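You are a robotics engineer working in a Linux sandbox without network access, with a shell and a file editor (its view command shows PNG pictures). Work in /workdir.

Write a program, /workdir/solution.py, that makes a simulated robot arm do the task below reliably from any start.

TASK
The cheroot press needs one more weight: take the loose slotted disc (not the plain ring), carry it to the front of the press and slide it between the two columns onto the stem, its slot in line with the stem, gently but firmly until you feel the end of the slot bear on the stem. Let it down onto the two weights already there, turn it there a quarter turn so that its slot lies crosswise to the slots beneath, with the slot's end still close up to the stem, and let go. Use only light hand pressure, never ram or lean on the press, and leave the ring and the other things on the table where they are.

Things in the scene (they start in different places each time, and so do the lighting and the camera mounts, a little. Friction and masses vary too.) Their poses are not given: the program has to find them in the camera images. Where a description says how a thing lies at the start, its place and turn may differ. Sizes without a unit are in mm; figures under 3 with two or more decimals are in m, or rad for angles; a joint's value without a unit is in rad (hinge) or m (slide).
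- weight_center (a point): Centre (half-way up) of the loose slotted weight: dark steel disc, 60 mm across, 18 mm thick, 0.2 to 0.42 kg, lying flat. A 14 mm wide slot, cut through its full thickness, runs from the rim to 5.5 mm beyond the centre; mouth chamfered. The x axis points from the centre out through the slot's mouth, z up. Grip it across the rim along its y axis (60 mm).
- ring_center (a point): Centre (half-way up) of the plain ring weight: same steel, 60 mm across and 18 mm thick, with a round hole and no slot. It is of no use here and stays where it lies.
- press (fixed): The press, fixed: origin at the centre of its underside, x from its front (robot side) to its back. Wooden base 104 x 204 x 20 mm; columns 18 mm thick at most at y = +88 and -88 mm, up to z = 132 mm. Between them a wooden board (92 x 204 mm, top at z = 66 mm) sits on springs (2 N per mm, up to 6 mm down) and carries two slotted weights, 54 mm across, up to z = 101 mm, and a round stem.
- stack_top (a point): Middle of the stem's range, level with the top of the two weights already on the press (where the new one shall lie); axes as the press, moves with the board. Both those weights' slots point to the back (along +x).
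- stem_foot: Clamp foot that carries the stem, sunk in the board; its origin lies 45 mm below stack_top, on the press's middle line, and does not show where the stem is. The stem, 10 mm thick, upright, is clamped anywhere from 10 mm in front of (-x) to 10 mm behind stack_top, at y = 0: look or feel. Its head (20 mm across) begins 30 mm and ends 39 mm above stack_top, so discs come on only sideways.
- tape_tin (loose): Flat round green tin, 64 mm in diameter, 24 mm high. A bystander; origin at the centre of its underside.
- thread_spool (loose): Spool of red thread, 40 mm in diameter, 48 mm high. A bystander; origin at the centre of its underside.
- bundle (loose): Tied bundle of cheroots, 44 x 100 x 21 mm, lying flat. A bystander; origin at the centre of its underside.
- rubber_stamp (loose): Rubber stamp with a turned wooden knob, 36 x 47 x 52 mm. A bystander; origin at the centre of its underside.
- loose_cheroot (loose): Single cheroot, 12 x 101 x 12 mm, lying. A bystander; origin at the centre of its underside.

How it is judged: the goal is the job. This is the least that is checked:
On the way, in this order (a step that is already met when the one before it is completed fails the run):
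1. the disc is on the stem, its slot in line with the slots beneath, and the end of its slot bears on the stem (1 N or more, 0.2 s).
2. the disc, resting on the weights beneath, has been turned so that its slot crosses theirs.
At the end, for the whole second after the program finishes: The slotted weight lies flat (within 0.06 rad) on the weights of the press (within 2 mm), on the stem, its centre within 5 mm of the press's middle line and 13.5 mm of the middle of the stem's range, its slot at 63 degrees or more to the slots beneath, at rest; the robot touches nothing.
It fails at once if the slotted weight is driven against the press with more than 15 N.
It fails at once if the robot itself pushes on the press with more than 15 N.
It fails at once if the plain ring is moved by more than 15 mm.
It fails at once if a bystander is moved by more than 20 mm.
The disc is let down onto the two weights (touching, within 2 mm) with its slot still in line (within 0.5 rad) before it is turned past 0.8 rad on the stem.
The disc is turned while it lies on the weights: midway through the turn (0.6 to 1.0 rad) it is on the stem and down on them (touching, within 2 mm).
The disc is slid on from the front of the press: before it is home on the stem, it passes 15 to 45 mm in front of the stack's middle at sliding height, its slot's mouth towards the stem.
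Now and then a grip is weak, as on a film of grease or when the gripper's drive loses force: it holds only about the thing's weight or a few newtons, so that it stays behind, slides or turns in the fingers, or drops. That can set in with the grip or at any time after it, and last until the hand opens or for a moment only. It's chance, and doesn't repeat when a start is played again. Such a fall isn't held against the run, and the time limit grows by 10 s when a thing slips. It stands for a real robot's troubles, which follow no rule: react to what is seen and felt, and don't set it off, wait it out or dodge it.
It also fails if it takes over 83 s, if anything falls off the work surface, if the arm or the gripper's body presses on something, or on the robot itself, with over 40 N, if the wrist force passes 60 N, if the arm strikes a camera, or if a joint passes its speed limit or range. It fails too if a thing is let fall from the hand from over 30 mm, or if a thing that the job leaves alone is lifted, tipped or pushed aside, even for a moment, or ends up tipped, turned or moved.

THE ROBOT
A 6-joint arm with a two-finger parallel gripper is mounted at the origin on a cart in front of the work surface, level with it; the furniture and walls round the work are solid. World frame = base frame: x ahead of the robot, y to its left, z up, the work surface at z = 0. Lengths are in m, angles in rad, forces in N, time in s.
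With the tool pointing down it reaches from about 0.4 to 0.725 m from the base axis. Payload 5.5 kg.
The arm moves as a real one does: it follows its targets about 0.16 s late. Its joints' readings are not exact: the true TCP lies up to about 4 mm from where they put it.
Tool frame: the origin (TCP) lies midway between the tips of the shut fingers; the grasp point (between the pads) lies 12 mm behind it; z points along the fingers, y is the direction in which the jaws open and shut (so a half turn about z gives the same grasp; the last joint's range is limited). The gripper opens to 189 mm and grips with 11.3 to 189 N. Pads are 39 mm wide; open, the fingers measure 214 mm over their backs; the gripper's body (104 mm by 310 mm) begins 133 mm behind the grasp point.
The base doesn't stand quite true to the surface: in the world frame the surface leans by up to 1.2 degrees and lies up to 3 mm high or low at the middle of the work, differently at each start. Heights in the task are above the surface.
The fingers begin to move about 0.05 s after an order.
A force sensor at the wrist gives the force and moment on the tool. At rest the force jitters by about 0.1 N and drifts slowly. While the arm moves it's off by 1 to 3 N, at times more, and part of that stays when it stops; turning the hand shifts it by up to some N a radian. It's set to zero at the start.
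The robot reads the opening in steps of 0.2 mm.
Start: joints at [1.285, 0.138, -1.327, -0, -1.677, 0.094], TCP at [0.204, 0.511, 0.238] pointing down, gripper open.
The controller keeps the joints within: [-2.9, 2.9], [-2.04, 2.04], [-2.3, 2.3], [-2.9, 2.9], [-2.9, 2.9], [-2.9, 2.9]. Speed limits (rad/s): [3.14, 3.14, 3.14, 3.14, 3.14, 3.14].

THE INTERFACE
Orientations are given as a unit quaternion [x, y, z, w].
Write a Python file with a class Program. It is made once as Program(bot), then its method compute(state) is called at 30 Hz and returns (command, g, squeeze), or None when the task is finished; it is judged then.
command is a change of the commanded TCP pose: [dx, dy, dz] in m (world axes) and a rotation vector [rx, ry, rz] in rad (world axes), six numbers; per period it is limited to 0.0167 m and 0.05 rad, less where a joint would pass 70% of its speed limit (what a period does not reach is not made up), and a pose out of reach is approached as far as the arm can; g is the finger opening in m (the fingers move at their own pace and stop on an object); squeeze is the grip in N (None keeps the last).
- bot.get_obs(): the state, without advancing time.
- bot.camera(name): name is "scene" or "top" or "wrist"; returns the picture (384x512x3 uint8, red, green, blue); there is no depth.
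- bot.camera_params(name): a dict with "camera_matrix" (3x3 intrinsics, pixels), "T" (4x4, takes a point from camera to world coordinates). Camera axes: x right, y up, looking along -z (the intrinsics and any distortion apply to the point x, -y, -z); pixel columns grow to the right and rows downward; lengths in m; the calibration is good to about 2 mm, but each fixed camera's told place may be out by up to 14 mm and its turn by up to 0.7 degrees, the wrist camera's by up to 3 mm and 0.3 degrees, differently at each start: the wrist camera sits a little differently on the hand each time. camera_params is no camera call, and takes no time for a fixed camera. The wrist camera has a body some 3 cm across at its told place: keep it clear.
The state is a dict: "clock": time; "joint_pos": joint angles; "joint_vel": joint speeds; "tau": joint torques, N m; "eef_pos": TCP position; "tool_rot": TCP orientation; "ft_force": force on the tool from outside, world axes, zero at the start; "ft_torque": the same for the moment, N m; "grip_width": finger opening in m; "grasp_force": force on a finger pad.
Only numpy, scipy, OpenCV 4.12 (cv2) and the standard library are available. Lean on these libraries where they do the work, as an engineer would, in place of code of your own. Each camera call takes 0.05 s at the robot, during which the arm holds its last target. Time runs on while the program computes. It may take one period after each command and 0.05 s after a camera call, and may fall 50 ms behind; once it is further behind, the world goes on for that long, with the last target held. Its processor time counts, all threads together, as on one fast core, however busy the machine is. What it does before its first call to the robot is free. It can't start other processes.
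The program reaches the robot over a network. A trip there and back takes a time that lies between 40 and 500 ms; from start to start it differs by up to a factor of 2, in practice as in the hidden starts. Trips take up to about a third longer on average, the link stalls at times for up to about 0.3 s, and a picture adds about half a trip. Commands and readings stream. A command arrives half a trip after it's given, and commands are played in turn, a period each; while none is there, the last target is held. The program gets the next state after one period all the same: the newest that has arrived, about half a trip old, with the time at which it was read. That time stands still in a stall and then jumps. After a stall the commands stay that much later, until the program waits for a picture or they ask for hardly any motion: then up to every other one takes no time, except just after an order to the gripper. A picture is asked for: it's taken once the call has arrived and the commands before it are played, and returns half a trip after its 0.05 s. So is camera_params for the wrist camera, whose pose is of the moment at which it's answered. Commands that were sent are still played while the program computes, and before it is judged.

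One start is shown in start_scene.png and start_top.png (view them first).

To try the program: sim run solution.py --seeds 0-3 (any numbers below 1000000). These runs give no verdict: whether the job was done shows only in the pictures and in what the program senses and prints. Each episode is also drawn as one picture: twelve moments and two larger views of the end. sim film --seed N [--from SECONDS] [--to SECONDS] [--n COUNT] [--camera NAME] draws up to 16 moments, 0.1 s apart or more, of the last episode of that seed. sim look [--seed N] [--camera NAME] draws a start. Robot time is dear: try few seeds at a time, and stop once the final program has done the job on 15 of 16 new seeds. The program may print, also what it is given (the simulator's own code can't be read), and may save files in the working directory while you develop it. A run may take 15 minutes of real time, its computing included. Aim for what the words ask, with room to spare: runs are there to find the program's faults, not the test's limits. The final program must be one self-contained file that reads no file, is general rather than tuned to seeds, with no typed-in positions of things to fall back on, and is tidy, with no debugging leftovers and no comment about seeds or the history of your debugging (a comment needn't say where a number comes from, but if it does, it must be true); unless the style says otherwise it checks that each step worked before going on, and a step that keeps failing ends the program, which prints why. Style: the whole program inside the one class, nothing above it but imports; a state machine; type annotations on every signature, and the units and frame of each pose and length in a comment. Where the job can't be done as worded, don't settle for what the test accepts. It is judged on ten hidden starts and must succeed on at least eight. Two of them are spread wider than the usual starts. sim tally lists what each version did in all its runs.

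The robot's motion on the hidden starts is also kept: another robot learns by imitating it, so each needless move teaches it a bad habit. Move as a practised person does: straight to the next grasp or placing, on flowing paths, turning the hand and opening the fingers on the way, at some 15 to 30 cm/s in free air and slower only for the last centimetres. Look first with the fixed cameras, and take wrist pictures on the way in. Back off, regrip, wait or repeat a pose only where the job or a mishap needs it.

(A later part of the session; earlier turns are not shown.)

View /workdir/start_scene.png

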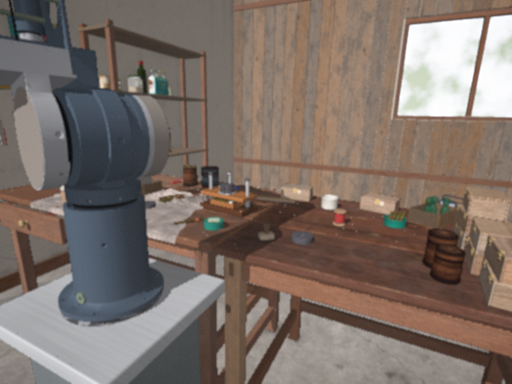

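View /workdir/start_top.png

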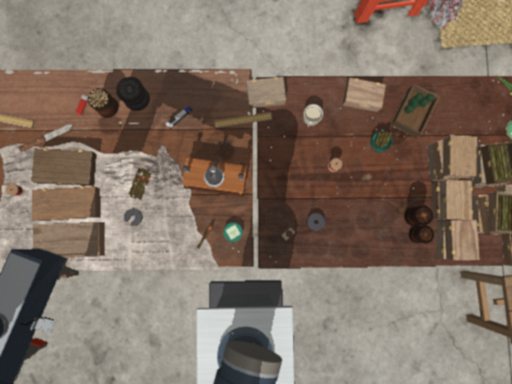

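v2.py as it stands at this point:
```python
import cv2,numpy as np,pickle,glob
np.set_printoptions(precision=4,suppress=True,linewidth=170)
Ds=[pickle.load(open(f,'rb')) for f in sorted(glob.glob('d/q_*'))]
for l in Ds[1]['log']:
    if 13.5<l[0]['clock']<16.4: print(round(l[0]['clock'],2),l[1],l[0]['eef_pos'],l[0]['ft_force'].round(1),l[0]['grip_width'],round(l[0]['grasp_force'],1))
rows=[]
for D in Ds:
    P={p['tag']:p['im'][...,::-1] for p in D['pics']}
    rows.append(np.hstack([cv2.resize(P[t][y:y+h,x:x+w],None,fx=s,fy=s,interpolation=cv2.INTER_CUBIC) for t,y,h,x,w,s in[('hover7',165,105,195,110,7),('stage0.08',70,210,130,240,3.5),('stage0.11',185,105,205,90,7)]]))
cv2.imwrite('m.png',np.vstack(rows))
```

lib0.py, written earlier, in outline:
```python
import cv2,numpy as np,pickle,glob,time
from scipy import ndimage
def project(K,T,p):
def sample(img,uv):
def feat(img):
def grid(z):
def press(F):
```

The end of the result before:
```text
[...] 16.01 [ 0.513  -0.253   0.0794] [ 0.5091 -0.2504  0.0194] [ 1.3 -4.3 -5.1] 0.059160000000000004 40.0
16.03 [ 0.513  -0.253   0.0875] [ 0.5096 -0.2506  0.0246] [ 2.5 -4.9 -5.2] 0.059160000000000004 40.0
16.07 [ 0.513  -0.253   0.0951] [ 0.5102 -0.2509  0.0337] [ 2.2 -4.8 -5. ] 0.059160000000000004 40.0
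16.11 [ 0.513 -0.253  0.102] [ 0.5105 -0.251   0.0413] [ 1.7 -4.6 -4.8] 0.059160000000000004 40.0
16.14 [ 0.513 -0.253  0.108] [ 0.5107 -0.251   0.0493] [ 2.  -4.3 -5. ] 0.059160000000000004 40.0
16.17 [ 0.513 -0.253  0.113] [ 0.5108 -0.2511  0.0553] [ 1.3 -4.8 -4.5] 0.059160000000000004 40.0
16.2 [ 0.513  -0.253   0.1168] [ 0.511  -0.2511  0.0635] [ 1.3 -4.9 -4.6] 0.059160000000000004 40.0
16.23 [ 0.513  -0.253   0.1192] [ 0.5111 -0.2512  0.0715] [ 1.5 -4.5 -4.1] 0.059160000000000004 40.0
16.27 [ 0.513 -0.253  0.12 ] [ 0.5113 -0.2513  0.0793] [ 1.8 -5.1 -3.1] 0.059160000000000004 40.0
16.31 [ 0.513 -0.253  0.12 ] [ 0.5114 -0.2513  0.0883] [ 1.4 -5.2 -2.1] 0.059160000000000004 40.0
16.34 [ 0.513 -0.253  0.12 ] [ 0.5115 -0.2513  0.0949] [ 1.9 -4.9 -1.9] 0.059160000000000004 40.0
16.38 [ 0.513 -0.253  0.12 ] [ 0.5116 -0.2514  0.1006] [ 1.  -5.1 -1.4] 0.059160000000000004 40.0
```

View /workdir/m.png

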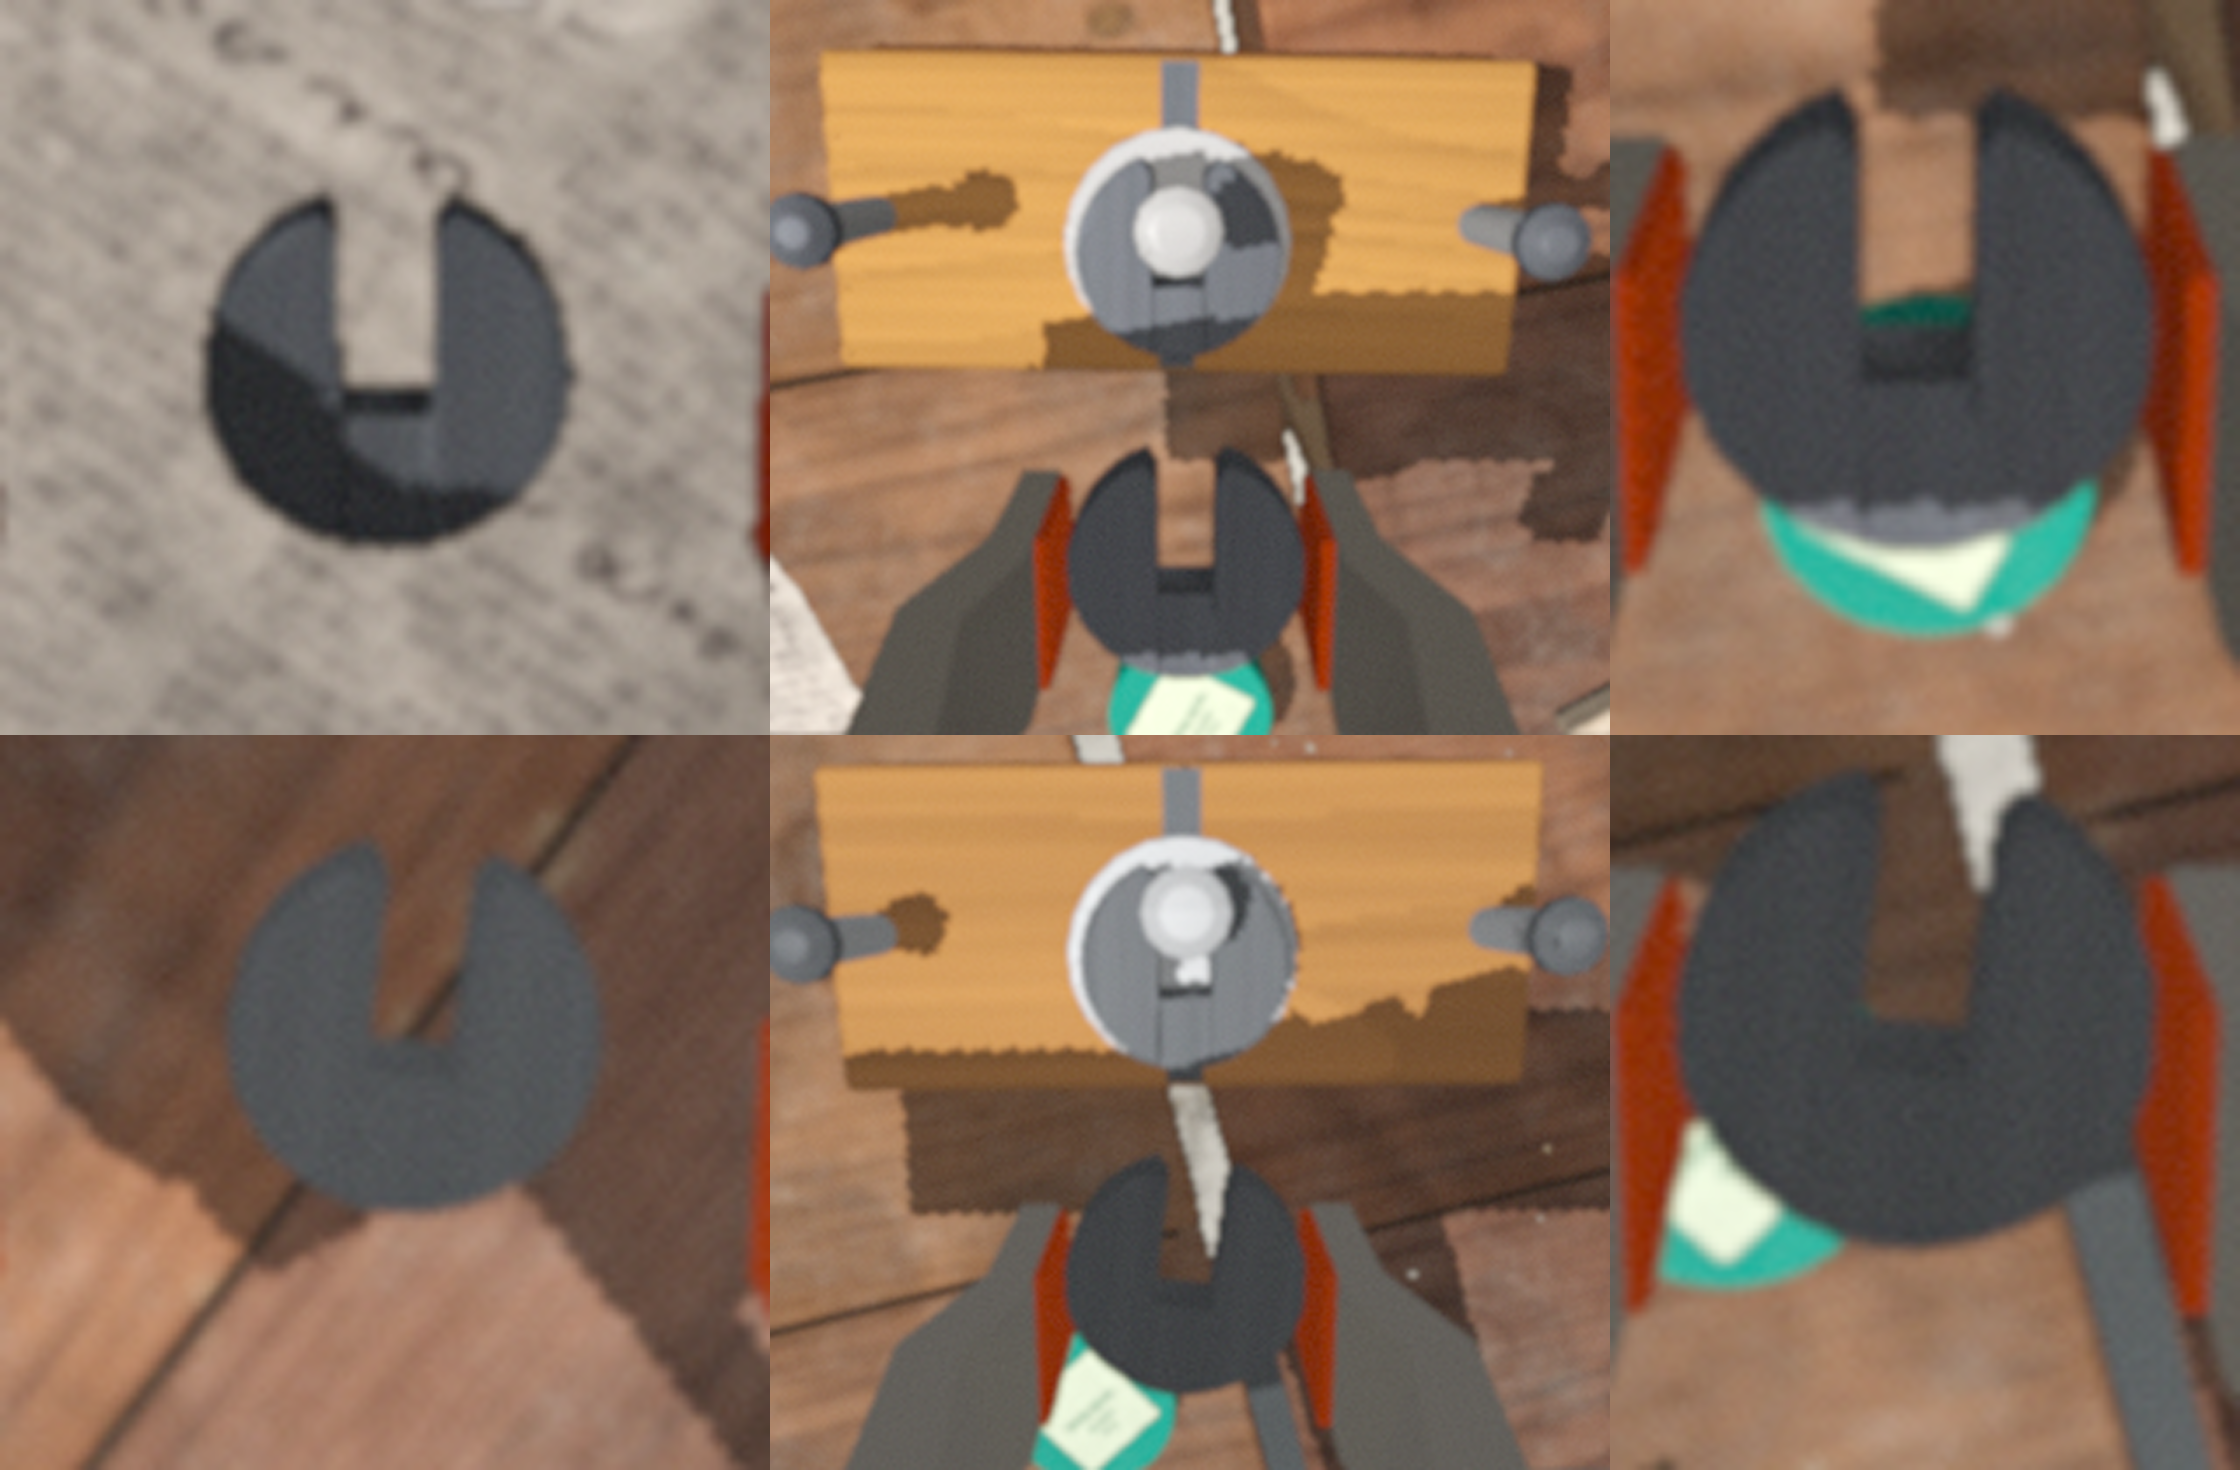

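```bash
cd /workdir; cat > v2.py <<'E'
import cv2,numpy as np,pickle,glob
np.set_printoptions(precision=4,suppress=True,linewidth=190)
Ds=[pickle.load(open(f,'rb')) for f in sorted(glob.glob('d/q_*'))]
for D,a,b in[(Ds[1],12.8,17.2),(Ds[0],8.5,12)]:
  L=[l for l in D['log'] if a<l[0]['clock']<b];q0=L[0][0]['joint_pos']
  for l in L[::2]:
    s=l[0];print('%.2f'%s['clock'],(l[1][2]*1e3).round(1),((s['eef_pos']-[*l[1][:2],0])*1e3).round(1),s['ft_force'].round(1),((s['joint_pos']-q0)*1e3).round(1),s['tau'].round(1))
  print(q0)
E
python3 v2.py
```

```text
12.82 -0.8 [0.1 0.  0.8] [ 1.5 -4.4 -0.2] [0. 0. 0. 0. 0. 0.] [-12.1 -36.7  19.3   4.3   3.8  -0.6]
12.88 -1.0 [0.1 0.  0.6] [ 1.4 -4.1  0.2] [-0.   0.2 -0.2 -0.   0.4 -0. ] [-12.1 -36.7  19.3   4.4   3.8  -0.6]
12.94 -1.2 [0.1 0.  0.3] [ 1.5 -4.4  0. ] [-0.   0.4 -0.4  0.   0.9 -0. ] [-12.1 -36.7  19.3   4.5   3.8  -0.6]
13.02 -1.5 [0.  0.  0.1] [ 1.8 -4.4  0.1] [-0.   0.7 -0.7 -0.   1.4 -0. ] [-12.2 -36.7  19.3   4.7   3.8  -0.6]
13.07 -1.7 [ 0.1  0.  -0.2] [ 1.5 -4.3  1. ] [-0.   0.9 -0.9  0.   1.8 -0. ] [-12.2 -36.6  19.1   4.8   3.9  -0.6]
13.14 -1.8 [ 0.1 -0.  -0.2] [ 0.2 -3.7  6.3] [-0.   0.9 -1.  -0.   1.9 -0. ] [-12.2 -33.9  17.5   4.9   4.5  -0.6]
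13.22 -1.8 [ 0.1 -0.  -0.2] [-1.4 -3.1 10.7] [-0.  1. -1.  0.  2. -0.] [-12.2 -31.9  16.5   5.    5.1  -0.6]
13.28 -1.8 [ 0.1 -0.  -0.3] [-2.5 -3.2 14.3] [-0.   1.  -1.  -0.   2.1 -0.5] [-12.2 -30.3  15.5   5.    5.6  -0.4]
13.34 -1.8 [ 0.1 -0.  -0.3] [-3.4 -2.5 16.9] [-0.   1.  -1.  -0.   2.2 -0.6] [-12.2 -29.1  14.9   5.    6.   -0.4]
13.42 -1.8 [ 0.1 -0.  -0.3] [-4.  -2.4 18.3] [-0.   1.1 -1.  -0.   2.2 -0.7] [-12.2 -28.4  14.6   5.    6.2  -0.3]
13.48 -1.8 [ 0.1 -0.  -0.3] [-4.2 -2.2 18.8] [-0.   1.  -1.  -0.   2.3 -0.8] [-12.2 -28.3  14.5   5.    6.3  -0.3]
13.55 -1.8 [ 0.1 -0.  -0.3] [-4.3 -2.3 19.1] [-0.   1.  -1.1 -0.   2.3 -0.8] [-12.2 -28.2  14.4   5.    6.4  -0.3]
13.62 -1.8 [ 0.1 -0.  -0.3] [-4.2 -2.2 19.4] [-0.   1.  -1.  -0.   2.3 -0.8] [-12.2 -28.2  14.4   5.    6.4  -0.3]
13.98 -1.4 [ 0.1 -0.  -0.3] [-4.3 -2.3 19.4] [-0.   1.  -1.1 -0.   2.3 -0.8] [-12.2 -28.2  14.4   5.    6.4  -0.3]
14.04 -0.1 [ 0.1 -0.  -0.3] [-4.4 -2.1 19.3] [-0.   1.  -1.1 -0.   2.3 -0.8] [-12.2 -28.2  14.4   5.    6.4  -0.3]
14.12 1.4 [ 0.1 -0.  -0.3] [-4.2 -2.6 19.4] [-0.   1.  -1.1 -0.   2.3 -0.8] [-12.2 -30.6  15.5   5.    6.   -0.3]
14.18 3.0 [ 0.1 -0.  -0.3] [-4.5 -2.1 19.2] [-0.   1.  -1.  -0.   2.3 -0.8] [-12.2 -36.1  18.1   5.    4.7  -0.3]
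14.24 4.2 [ 0.1 -0.  -0.3] [-4.2 -2.2 19.4] [-0.   1.  -1.1 -0.   2.3 -0.8] [-12.2 -46.2  23.2   5.    2.   -0.3]
14.31 4.7 [ 0.1 -0.  -0.3] [-4.3 -2.3 19.3] [-0.   1.  -1.1 -0.   2.3 -0.8] [-12.2 -58.3  29.4   5.   -1.5  -0.3]
14.38 4.7 [ 0.1 -0.  -0.3] [ 2.  -5.  16.7] [-0.   1.  -1.  -0.   2.1 -0.7] [-12.2 -69.5  35.6   5.   -4.4  -0.3]
14.45 4.7 [ 0.   0.  -0.3] [ 7.2 -7.8 14.5] [-0.   1.  -1.  -0.   1.9 -0.6] [-12.2 -77.6  40.4   5.   -7.2  -0.3]
14.52 4.7 [ 0.   0.8 -0.3] [ 9.3 -0.6  9.3] [ 0.   0.9 -1.   1.6  1.4 -0.7] [-12.2 -77.8  42.2   1.   -7.3  -0.3]
14.57 4.7 [-0.5  1.3 -0.3] [ 8.2 -0.2  8.4] [ 0.   0.9 -1.   2.2 -0.  -0.7] [-12.2 -78.9  42.8   1.3  -6.1  -0.3]
14.64 4.7 [-0.8  1.5 -0.3] [19.   6.   2.2] [ 0.1  0.9 -1.   2.4 -0.8 -0.7] [-12.2 -79.4  43.1   0.3  -6.1  -0.3]
14.71 4.7 [-1.1  1.5 -0.3] [ 6.9 -4.5  5.7] [-0.1  0.9 -1.   2.3 -1.3 -0.7] [-11.7 -79.5  43.3   1.2  -5.8  -0.3]
14.78 4.7 [-1.1  1.5 -0.4] [ 7.  -4.5  5.5] [-0.1  0.9 -1.   2.3 -1.3 -0.7] [-11.6 -79.5  43.3   1.2  -5.9  -0.3]
14.84 4.7 [-1.1  1.5 -0.4] [ 6.8 -4.6  5.6] [-0.1  0.9 -1.   2.3 -1.3 -0.7] [-11.6 -79.5  43.4   1.2  -5.9  -0.3]
14.92 4.7 [-1.1  1.5 -0.4] [ 7.  -4.5  5.6] [-0.1  0.9 -1.   2.3 -1.3 -0.7] [-11.7 -79.6  43.4   1.2  -6.   -0.3]
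14.98 4.7 [-1.1  1.5 -0.4] [ 6.7 -4.4  5.6] [-0.1  0.9 -1.   2.3 -1.3 -0.7] [-11.7 -79.6  43.4   1.2  -6.   -0.3]
15.04 4.7 [-1.1  1.5 -0.4] [ 6.7 -4.4  5.5] [-0.1  0.9 -1.   2.3 -1.3 -0.7] [-11.6 -79.5  43.4   1.2  -6.   -0.3]
15.12 4.7 [-1.1  1.5 -0.3] [ 6.9 -4.5  5.5] [-0.1  0.9 -1.   2.3 -1.3 -0.7] [-11.6 -79.6  43.4   1.2  -6.   -0.3]
15.18 4.7 [-1.1  1.5 -0.4] [ 6.7 -4.3  5.6] [-0.1  0.9 -1.   2.3 -1.3 -0.7] [-11.6 -79.6  43.4   1.2  -6.   -0.3]
15.24 4.7 [-1.1  1.5 -0.4] [ 7.1 -4.3  5.7] [-0.1  0.9 -1.   2.3 -1.3 -0.7] [-11.7 -79.6  43.4   1.2  -6.   -0.3]
15.32 4.7 [-1.1  1.5 -0.4] [ 7.  -4.5  5.8] [-0.1  0.9 -1.   2.3 -1.3 -0.7] [-11.7 -79.6  43.4   1.2  -6.   -0.3]
15.68 7.9 [-1.1  1.5 -0.4] [ 7.  -4.5  5.8] [-0.1  0.9 -1.   2.3 -1.3 -0.7] [-11.7 -79.5  43.4   1.2  -6.   -0.3]
15.73 16.7 [-1.1  1.5 -0.4] [ 6.8 -4.4  5.6] [-0.1  0.9 -1.   2.3 -1.3 -0.7] [-11.7 -79.8  43.5   1.2  -6.   -0.3]
15.81 29.6 [-1.4  1.6 -0.3] [ 4.7 -6.2 -3.4] [-0.1  0.7 -1.1  2.3 -1.9 -0.7] [-11.7 -88.5  51.9   1.2  -6.7  -0.3]
15.88 45.3 [-4.2  2.7  1.1] [ 0.2 -3.4 -9.2] [-0.1 -1.4 -0.8  2.3 -9.9 -0.7] [ -11.5 -100.6   77.5    0.4   -4.5   -0.3]
15.93 62.3 [-5.3  3.1  6.5] [ 0.1 -3.6 -9. ] [ -0.1  -6.5   4.4   2.3 -22.7  -0.7] [ -11.4 -100.4   77.8   -0.4   -4.3   -0.2]
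16.01 79.4 [-3.9  2.6 19.4] [ 1.3 -4.3 -5.1] [ -0.1 -17.2  19.    2.3 -45.5  -0.7] [-11.3 -92.3  72.6  -1.   -5.1  -0.2]
16.07 95.1 [-2.8  2.1 33.7] [ 2.2 -4.8 -5. ] [ -0.1 -28.2  35.8   2.3 -71.2  -0.7] [-11.3 -90.1  72.7  -1.   -5.1  -0.2]
16.14 108.0 [-2.3  2.  49.3] [ 2.  -4.3 -5. ] [  -0.1  -39.2   55.3    2.3 -101.    -0.7] [-11.3 -88.   72.8  -1.   -4.7  -0.2]
16.20 116.8 [-2.   1.9 63.5] [ 1.3 -4.9 -4.6] [  -0.1  -48.2   74.     2.3 -128.3   -0.7] [-11.3 -85.6  71.9  -1.   -4.4  -0.2]
16.27 120.0 [-1.7  1.7 79.3] [ 1.8 -5.1 -3.1] [  -0.1  -57.2   95.9    2.3 -158.8   -0.7] [-11.3 -82.9  70.2  -1.   -4.   -0.2]
16.34 120.0 [-1.5  1.7 94.9] [ 1.9 -4.9 -1.9] [  -0.1  -65.1  118.6    2.3 -188.8   -0.7] [-11.3 -80.1  67.7  -1.   -3.5  -0.2]
16.40 120.0 [ -1.3   1.6 104.3] [ 0.6 -4.9 -1.2] [  -0.1  -69.4  132.7    2.3 -206.8   -0.7] [-11.3 -79.4  66.7  -1.4  -3.1  -0.2]
16.40 120.0 [ -1.3   1.6 104.3] [ 0.6 -4.9 -1.2] [  -0.1  -69.4  132.7    2.3 -206.8   -0.7] [-11.3 -79.4  66.7  -1.4  -3.1  -0.2]
16.53 120.0 [ -0.7   1.4 115.4] [ 1.2 -4.2 -2.5] [  -0.1  -74.1  149.7    2.3 -226.8   -0.7] [-11.  -82.2  68.1  -3.1  -3.4  -0. ]
16.60 120.0 [ -0.5   1.3 117.3] [ 1.4 -4.5 -3.4] [  -0.1  -74.8  152.7    2.3 -230.    -0.7] [-10.9 -84.   69.5  -4.   -3.5   0. ]
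16.68 120.0 [ -0.4   1.2 118.4] [ 1.3 -4.2 -3.9] [  -0.1  -75.3  154.4    2.3 -231.7   -0.7] [-10.7 -84.8  70.2  -5.   -3.6   0.1]
17.03 120.0 [  0.1  -0.6 120. ] [ 1.4 -4.4 -4.1] [  -0.1  -76.2  156.7    2.3 -233.3   -0.7] [-10.1 -85.2  70.5  -9.7  -3.6   0.5]
17.10 119.9 [ -0.2  -5.4 120.1] [ 1.6 -4.2 -4.2] [  -0.1  -76.3  156.8    2.3 -233.3   -0.7] [ -9.5 -85.4  70.5 -10.6  -3.6   0.5]
17.16 119.7 [ -0.7 -12.9 120.3] [ 1.4 -4.  -4.5] [  -0.1  -76.5  156.8    1.9 -233.3   -0.7] [ -1.5 -87.3  67.1  -9.9  -3.5   0.4]
[-0.3675  0.2759 -1.6517 -0.0008 -1.2133  0.5926]
8.53 4.2 [ 0.3 -0.1  5.5] [-0.4 -0.2  0.3] [0. 0. 0. 0. 0. 0.] [-10.3 -46.5  19.6  -0.1   3.7  -0.5]
8.60 3.9 [ 0.3 -0.1  5.3] [-0.2 -0.5  0.1] [-0.   0.2 -0.2 -0.   0.4  0. ] [-10.3 -46.5  19.6   0.2   3.7  -0.4]
8.67 3.7 [ 0.3 -0.1  5.1] [-0.2 -0.5  0.2] [ 0.   0.4 -0.5 -0.   0.9 -0. ] [-10.3 -46.5  19.5   0.4   3.7  -0.4]
8.73 3.4 [ 0.3 -0.1  4.8] [-0.1 -0.5 -0.2] [-0.   0.6 -0.7 -0.   1.3 -0. ] [-10.3 -46.5  19.6   0.7   3.7  -0.4]
8.80 3.2 [ 0.3 -0.1  4.7] [-1.3 -1.3  4.5] [-0.   0.7 -0.9 -0.   1.6 -0. ] [-10.2 -44.2  18.2   0.9   4.2  -0.3]
8.87 3.2 [ 0.3 -0.1  4.7] [-2.  -2.   8.5] [-0.   0.7 -0.9 -0.   1.7 -0. ] [-10.3 -42.4  17.3   1.1   4.7  -0.3]
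8.93 3.2 [ 0.3 -0.   4.6] [-2.7 -2.8 11.5] [-0.   0.7 -1.  -0.   1.7 -0.1] [-10.2 -40.7  16.5   1.1   5.2  -0.3]
9.00 3.2 [ 0.3 -0.   4.6] [-3.5 -3.4 13.7] [-0.   0.7 -1.   0.   1.8 -0.1] [-10.2 -39.7  16.    1.1   5.6  -0.3]
9.07 3.2 [ 0.3 -0.   4.6] [-3.9 -3.9 14.9] [-0.   0.7 -1.  -0.   1.8 -0.1] [-10.2 -39.4  15.7   1.1   5.7  -0.3]
9.13 3.2 [ 0.3 -0.   4.6] [-4.1 -3.8 15.2] [-0.   0.7 -1.  -0.   1.8 -0.1] [-10.2 -39.3  15.6   1.1   5.8  -0.3]
9.20 3.2 [ 0.3 -0.   4.6] [-4.2 -3.7 15.5] [ 0.   0.7 -1.  -0.   1.8 -0.1] [-10.2 -39.3  15.6   1.1   5.9  -0.3]
9.27 3.2 [ 0.3 -0.   4.6] [-4.2 -3.8 15.8] [ 0.   0.7 -1.  -0.   1.8 -0.1] [-10.2 -39.3  15.6   1.1   5.9  -0.3]
9.64 3.3 [ 0.3 -0.   4.6] [-4.  -3.8 16. ] [-0.   0.7 -1.  -0.   1.8 -0.1] [-10.2 -39.3  15.5   1.1   5.9  -0.3]
9.71 4.2 [ 0.3 -0.   4.6] [-4.1 -3.9 15.5] [-0.   0.7 -1.  -0.   1.8 -0.1] [-10.2 -39.3  15.6   1.1   5.9  -0.3]
9.78 5.6 [ 0.3 -0.   4.6] [-4.  -3.9 15.5] [-0.   0.7 -1.  -0.   1.8 -0.1] [-10.3 -39.6  15.7   1.1   5.9  -0.3]
9.84 7.2 [ 0.3 -0.   4.6] [-4.2 -4.1 15.7] [-0.   0.7 -1.  -0.   1.8 -0.1] [-10.2 -42.8  17.4   1.1   5.1  -0.3]
9.91 8.6 [ 0.3 -0.   4.6] [-4.2 -4.  15.7] [-0.   0.7 -1.  -0.   1.8 -0.1] [-10.2 -50.   21.6   1.1   3.2  -0.3]
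9.97 9.5 [ 0.3 -0.   4.6] [-3.9 -4.1 15.6] [-0.   0.7 -1.  -0.   1.8 -0.1] [-10.2 -59.8  27.5   1.1   0.2  -0.3]
10.04 9.6 [ 0.3 -0.   4.6] [-2.7 -2.2 14.7] [ 0.   0.7 -1.  -0.   1.8 -0. ] [-10.2 -70.1  33.9   1.1  -2.7  -0.3]
10.11 9.6 [ 0.3 -0.1  4.6] [ 2.2  1.9 11.7] [-0.   0.7 -1.  -0.   1.6  0. ] [-10.3 -78.4  39.5   1.1  -5.7  -0.3]
10.18 9.6 [ 0.2 -0.1  4.6] [ 0.2  9.2 10.4] [ 0.   0.7 -1.   0.1  1.5  0.1] [-10.2 -82.7  42.7   1.1  -7.6  -0.3]
10.24 9.6 [-0.8 -0.5  4.6] [-6.   8.2 10.9] [ 0.1  0.7 -1.   0.8 -0.5 -0. ] [-10.3 -84.   43.9  -0.4  -4.9  -0.3]
10.31 9.6 [-1.3 -1.   4.5] [-3.1  3.8  5.8] [ 0.   0.7 -1.   0.8 -1.9 -0. ] [-10.3 -84.4  44.5  -0.1  -4.2  -0.3]
10.38 9.6 [-1.4 -1.2  4.5] [0.8 1.2 1.5] [-0.1  0.7 -1.   0.7 -2.4  0. ] [ -9.8 -87.1  46.3  -0.1  -4.9  -0.3]
10.44 9.6 [-1.6 -1.3  4.5] [2.8 1.9 1. ] [-0.1  0.7 -1.   0.7 -2.8  0. ] [ -9.6 -97.3  53.1  -0.2  -5.8  -0.3]
10.51 9.6 [-2.2 -1.9  4.7] [-0.2 -0.3 -3.1] [-0.1  0.5 -1.1  0.8 -4.6 -0. ] [  -9.5 -100.    59.9   -0.3   -4.    -0.2]
10.57 9.6 [-2.7 -2.4  5.1] [-0.2 -0.6 -3.2] [-0.1 -0.2 -1.1  0.8 -6.6 -0. ] [ -9.3 -99.6  66.7  -0.4  -3.6  -0.2]
10.64 9.6 [-2.6 -2.3  5.7] [-0.5 -0.5 -4. ] [-0.1 -1.  -0.9  0.8 -7.1 -0. ] [  -9.2 -100.9   69.7   -0.5   -3.6   -0.2]
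10.71 9.6 [-2.  -1.7  6.8] [ 0.3  0.  -3. ] [-0.1 -1.8  0.4  0.7 -7.4 -0. ] [ -9.1 -98.9  67.5  -0.6  -3.9  -0.1]
10.78 9.6 [-1.3 -1.1  7.9] [ 0.  -0.  -2.7] [-0.1 -2.5  1.7  0.7 -7.6 -0. ] [ -8.9 -98.5  67.2  -0.7  -3.9  -0.1]
10.84 9.6 [-0.8 -0.7  8.6] [-0.3 -0.6 -2.9] [-0.1 -2.9  2.7  0.7 -7.8 -0. ] [ -8.8 -98.6  67.3  -0.7  -3.9  -0. ]
10.91 9.6 [-0.5 -0.4  9.1] [-0.2 -0.7 -2.9] [-0.1 -3.2  3.3  0.8 -8.   0. ] [ -8.6 -98.8  67.4  -0.8  -3.9  -0. ]
10.97 9.6 [-0.3 -0.2  9.4] [ 0.  -0.5 -2.7] [-0.1 -3.4  3.7  0.8 -8.1  0. ] [ -8.5 -98.9  67.5  -0.9  -3.8   0. ]
11.36 10.5 [ 0.   0.1 10. ] [-0.4 -0.7 -3. ] [-0.1 -3.7  4.6  0.7 -8.3 -0. ] [ -7.7 -99.1  67.7  -1.4  -3.8   0.2]
11.43 17.0 [ 0.1  0.1 10. ] [-0.4 -0.6 -2.9] [-0.1 -3.7  4.6  0.8 -8.3 -0. ] [ -7.6 -99.1  67.7  -1.5  -3.8   0.3]
11.49 28.5 [ 0.1  0.1 10. ] [-0.4 -0.4 -3.7] [-0.1 -3.7  4.7  0.7 -8.4  0. ] [  -7.4 -100.6   68.5   -1.6   -4.1    0.3]
11.56 43.5 [-0.1 -0.  11. ] [-0.2 -0.3 -5. ] [ -0.1  -4.5   5.7   0.8 -10.6   0. ] [  -7.3 -105.4   71.5   -1.7   -4.6    0.3]
11.62 60.5 [-0.3 -0.2 14.7] [ 0.3 -0.2 -6.5] [ -0.1  -7.3   9.8   0.8 -18.   -0. ] [  -7.1 -108.1   73.8   -1.8   -5.1    0.4]
11.69 77.8 [-0.3 -0.2 22.4] [-0.5 -0.6 -6.4] [ -0.1 -12.9  18.3   0.8 -32.6  -0. ] [  -7.  -108.1   75.    -1.8   -5.2    0.4]
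11.76 93.9 [-0.2 -0.1 34. ] [ 0.2  0.4 -4.9] [ -0.1 -21.   32.    0.8 -54.1  -0. ] [  -7.  -104.7   74.2   -1.9   -5.1    0.4]
11.82 107.4 [ 0.1  0.1 48.5] [-0.3 -0.9 -4.1] [ -0.1 -30.2  50.    0.8 -80.9   0. ] [  -6.9 -101.4   73.4   -1.9   -5.     0.4]
11.89 116.6 [ 0.3  0.3 64.5] [-0.2 -0.8 -3.2] [  -0.1  -39.4   71.1    0.8 -110.6    0. ] [ -6.9 -98.1  72.1  -1.9  -4.7   0.4]
11.96 120.0 [ 0.5  0.5 80.7] [-0.2 -0.  -1.3] [  -0.1  -47.5   93.7    0.7 -140.7   -0. ] [ -6.9 -95.   70.4  -2.   -4.3   0.4]
[ 0.7308  0.4168 -1.4631 -0.0007 -1.261   0.1197]
```

```bash
cd /workdir; cat > kin.py <<'E'
import numpy as np,pickle,glob
from scipy.optimize import least_squares
from scipy.spatial.transform import Rotation as Rot
np.set_printoptions(precision=4,suppress=True,linewidth=190)
Ds=[pickle.load(open(f,'rb')) for f in sorted(glob.glob('d/q_*'))]
S=[l[0] for D in Ds for l in D['log']]
Q=np.array([s['joint_pos'] for s in S]);P=np.array([s['eef_pos'] for s in S]);R=Rot.from_quat([s['tool_rot'] for s in S])
AX=np.array([[0,0,1],[0,1,0],[0,-1,0],[1,0,0],[0,-1,0],[1,0,0]],float)
def fk(q,x,sg):
    off=[[0,0,0],[0,0,x[0]],[0,0,x[1]],[x[2],0,x[3]],[0,0,0],[0,0,0]]
    r=Rot.identity(len(q));p=np.zeros((len(q),3))
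    for i in range(6):
        p=p+r.apply(off[i]);r=r*Rot.from_rotvec(q[:,i:i+1]*AX[i]*sg[i])
    return p+r.apply([x[4],0,0])+r.apply([0,0,0]),r
def fk2(q,x,sg):
    # upper arm and forearm both upright at zero
    A=np.array([[0,0,1],[0,1,0],[0,-1,0],[0,0,1],[0,-1,0],[0,0,1]],float)
    off=[[0,0,0],[x[5],0,x[0]],[0,0,x[1]],[x[3],x[6],x[2]],[0,0,0],[0,0,0]]
    r=Rot.identity(len(q));p=np.zeros((len(q),3))
    for i in range(6):
        p=p+r.apply(off[i]);r=r*Rot.from_rotvec(q[:,i:i+1]*A[i]*sg[i])
    return p+r.apply([0,0,x[4]]),r
for s4 in(1,-1):
  for s6 in (1,-1):
    sg=[1,1,1,s4,1,s6]
    f=least_squares(lambda x:(fk2(Q,x,sg)[0]-P).ravel(),[.3,.4,.4,0,.3,0,0]);r=fk2(Q,f.x,sg)[1].inv()*R
    print(s4,s6,f.x,np.abs(f.fun).max(),r.mean().as_rotvec(),(r*r.mean().inv()).magnitude().max())
E
python3 kin.py; mkdir -p wr; for s in $(seq 0 39); do f=$(sim look --seed $s --camera wrist | awk '{print $2}'); mv $f wr/t$s.png; done
python3 -c "
import cv2,numpy as np
r=[]
for i in range(40):
    im=cv2.imread(f'wr/t{i}.png');f=im.astype(float);m=(f[...,2]>2.2*f[...,1]+10);m[:190]=0;m[290:]=0;m[:,400:]=0
    y,x=np.nonzero(m);l=x<256;print(i,*[ '%.2f'%v for v in(x[l].mean(),y[l].mean(),x[~l].mean(),y[~l].mean())],l.sum(),(~l).sum())
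    if i<12:r.append(cv2.resize(np.hstack([im[198:274,110:154],im[198:274,343:387]]),None,fx=5,fy=5,interpolation=cv2.INTER_CUBIC))
cv2.imwrite('m.png',np.vstack([np.hstack(r[i*4:i*4+4]) for i in range(3)]))"
```

View /workdir/m.png

```text
1 1 [ 0.2949  0.3725  0.4993 -0.      0.4781  0.0001 -0.0514] 0.00011932166310029205 [0.     0.     3.1416] 1.0907467762015868e-15
1 -1 [ 0.2949  0.3725  0.4993 -0.      0.4781  0.0001 -0.0514] 0.00011932166318000606 [-0.     0.    -2.532] 3.1377245145219064
-1 1 [ 0.2409  0.3726  0.4993  0.0002  0.4241  0.0001 -0.0516] 0.0016093483547327536 [-0.0001 -0.0007  3.1415] 0.003562746858880994
-1 -1 [ 0.2409  0.3726  0.4993  0.0002  0.4241  0.0001 -0.0516] 0.0016093483687596444 [-0.      0.0006 -2.5321] 3.1377957900482887
0 131.68 235.11 364.20 234.53 966 1012
1 128.55 234.61 368.00 259.83 1005 6
2 132.22 234.38 364.13 235.33 991 1025
3 130.48 233.30 363.86 233.14 964 987
4 131.98 231.71 371.03 240.63 923 147
5 132.11 229.66 364.48 230.40 972 998
6 130.82 234.41 365.71 233.92 1021 1045
7 130.04 233.73 363.19 233.20 973 963
8 129.79 233.68 363.05 234.19 1007 1002
9 124.51 246.78 374.41 243.70 65 80
10 129.58 234.19 360.01 233.68 977 963
11 133.50 234.77 364.65 234.87 971 1006
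12 129.34 232.71 364.20 232.97 1005 1014
13 128.80 241.23 372.71 249.03 137 34
14 130.23 237.58 371.11 258.98 747 44
15 118.62 244.83 369.50 244.49 155 157
16 122.03 241.59 nan nan 117 0
17 129.54 231.08 364.50 232.22 1022 1029
18 130.93 235.31 364.65 235.92 980 1013
19 122.81 234.51 361.56 233.69 393 971
20 126.10 240.89 364.56 234.16 411 972
21 131.10 232.04 364.99 232.22 1008 1001
22 132.37 233.52 363.86 233.07 966 979
23 130.53 234.44 365.33 235.31 1022 1073
24 128.13 229.56 360.80 229.32 982 941
25 128.84 234.28 360.93 233.43 991 989
26 129.82 235.67 362.71 236.26 981 984
27 134.44 231.62 365.79 232.03 939 990
28 130.25 229.97 361.90 230.28 964 945
29 130.88 235.68 364.34 234.65 991 1020
30 131.54 233.80 362.56 233.54 963 945
31 133.85 230.54 367.21 231.85 932 993
32 129.27 232.84 363.67 233.64 999 989
33 130.66 229.00 363.69 229.82 1003 1010
34 130.18 234.79 362.61 234.71 995 991
35 132.64 233.92 363.06 233.36 949 957
36 127.29 254.71 364.29 231.14 14 995
37 131.27 232.14 362.24 232.41 993 977
38 125.17 239.97 373.66 241.86 282 136
39 132.36 231.95 365.55 231.68 994 1026
<string>:6: RuntimeWarning: Mean of empty slice.
numpy/_core/_methods.py:144: RuntimeWarning: invalid value encountered in scalar divide
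  ret = ret.dtype.type(ret / rcount)
```

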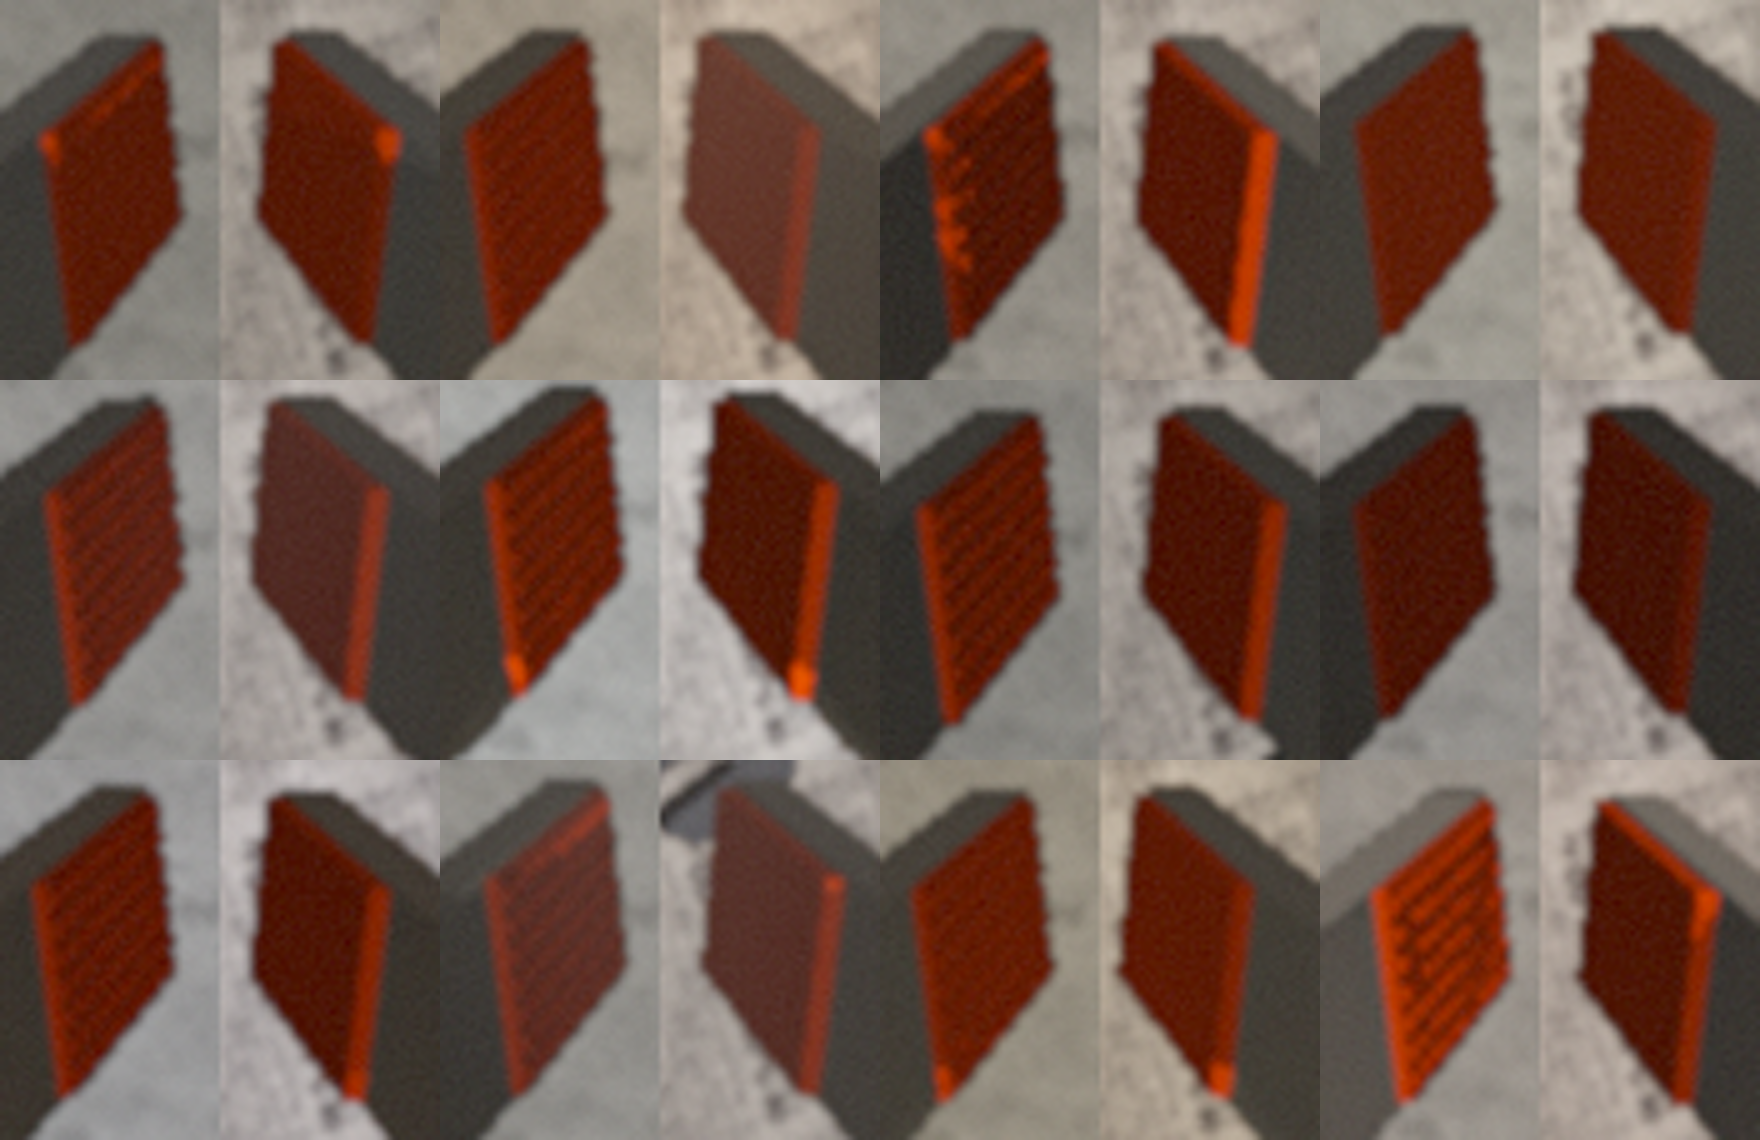

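```bash
cd /workdir; cat > paddev.py <<'E'
import cv2,numpy as np,pickle,glob
from scipy.optimize import least_squares
from scipy.spatial.transform import Rotation as Rot
from lib0 import project,sample
np.set_printoptions(precision=4,suppress=True,linewidth=190)
D=pickle.load(open(sorted(glob.glob('d/q_*'))[0],'rb'));p=D['pics'][1];K=p['P']['camera_matrix']
o=p['o2'];H=np.eye(4);H[:3,:3]=Rot.from_quat(o['tool_rot']).as_matrix();H[:3,3]=o['eef_pos'];X=np.linalg.inv(H)@p['P']['T']
def back(u,v,x):
    d=X[:3,:3]@np.array([(u-K[0,2])/K[0,0],-(v-K[1,2])/K[1,1],-1]);return X[:3,3]+d*(x-X[0,3])/d[0]
for u,v,x in[(142,204.5,.0195),(146,239,-.0195),(123,266,-.0195),(118,224,.0195)]:print(back(u,v,x))
W=.18853
def pts(C):
    a=[];b=[]
    for s in(-1,1):
        c=(C+[0,W/2,0])*[1,s,1]
        for i in range(4):
            t=np.linspace(.2,.8,7)[:,None];q=c[i]+t*(c[(i+1)%4]-c[i]);a.append(q);b.append(q+1e-3*(c[(i+1)%4]-c[i])*s)
    return np.vstack(a),np.vstack(b)
def cam(x):
    T=X.copy();T[:3,3]+=x[:3];T[:3,:3]=Rot.from_rotvec(x[3:]).as_matrix()@X[:3,:3];return T
C=np.array([[.0195,0,0],[-.0195,0,0],[-.0195,.002,-.036],[.0195,.002,-.036]])
ims=[cv2.imread(f'wr/t{i}.png').astype(np.float32) for i in range(40)];F=[i[...,2]-i[...,1] for i in ims]
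xs=np.zeros((40,6))
for it,r in enumerate([7,4,2.5,2,2]):
    M=[]
    for k in range(40):
        a,b=pts(C);u=project(K,cam(xs[k]),a);t=project(K,cam(xs[k]),b)-u;n=np.c_[t[:,1],-t[:,0]];n/=np.linalg.norm(n,axis=1)[:,None]
        n*=np.sign(((u[:28]-u[:28].mean(0))*n[:28]).sum())
        s=np.arange(-r,r+.01,.25);g=sample(F[k],u[:,None]+(s[:,None]-.75)*n[:,None])-sample(F[k],u[:,None]+(s[:,None]+.75)*n[:,None])
        w=np.maximum(g-.6*g.max(1,keepdims=True),0)+1e-9;e=u+n*((w*s).sum(1)/w.sum(1))[:,None];M.append((e,n))
        f=least_squares(lambda x:np.r_[((project(K,cam(x),a)-e)*n).sum(1)/.4,x/np.repeat([.0017,.003],3)],xs[k],loss='soft_l1',x_scale=.002);xs[k]=f.x
    def mk(c): return np.array([[.0195,c[0],c[1]],[-.0195,c[2],c[3]],[-.0195,c[4],c[5]],[.0195,c[6],c[7]]])
    xs-=xs.mean(0)
    f=least_squares(lambda c:np.concatenate([((project(K,cam(xs[k]),pts(mk(c))[0])-M[k][0])*M[k][1]).sum(1) for k in range(40)]),C[:,1:].ravel(),loss='soft_l1',f_scale=.4);C=mk(f.x)
    print(C.ravel(),np.std(f.fun))
print(xs.std(0),np.abs(xs).max(0))
E
python3 paddev.py
```

```text
[ 0.0195 -0.0904 -0.0117]
[-0.0195 -0.0957  0.0025]
[-0.0195 -0.0966 -0.0463]
[ 0.0195 -0.0914 -0.0559]
[ 0.0195 -0.0003 -0.0047 -0.0195  0.0026  0.0017 -0.0195  0.0025 -0.0448  0.0195  0.001  -0.0468] 1.3008719898951993
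[ 0.0195 -0.0002 -0.0041 -0.0195  0.0024  0.0023 -0.0195  0.0019 -0.0473  0.0195 -0.     -0.0502] 0.9253015601481281
[ 0.0195 -0.0002 -0.0039 -0.0195  0.0022  0.0023 -0.0195  0.0019 -0.0476  0.0195 -0.0002 -0.0511] 0.8152133237151905
[ 0.0195 -0.0002 -0.004  -0.0195  0.0022  0.0022 -0.0195  0.0019 -0.0477  0.0195 -0.0002 -0.0514] 0.5517391554990385
[ 0.0195 -0.0003 -0.0041 -0.0195  0.0021  0.0021 -0.0195  0.0019 -0.0478  0.0195 -0.0002 -0.0516] 0.5024911450086705
[0.0012 0.0031 0.0017 0.0077 0.0009 0.0112] [0.0027 0.0081 0.0045 0.0263 0.0018 0.0295]
```

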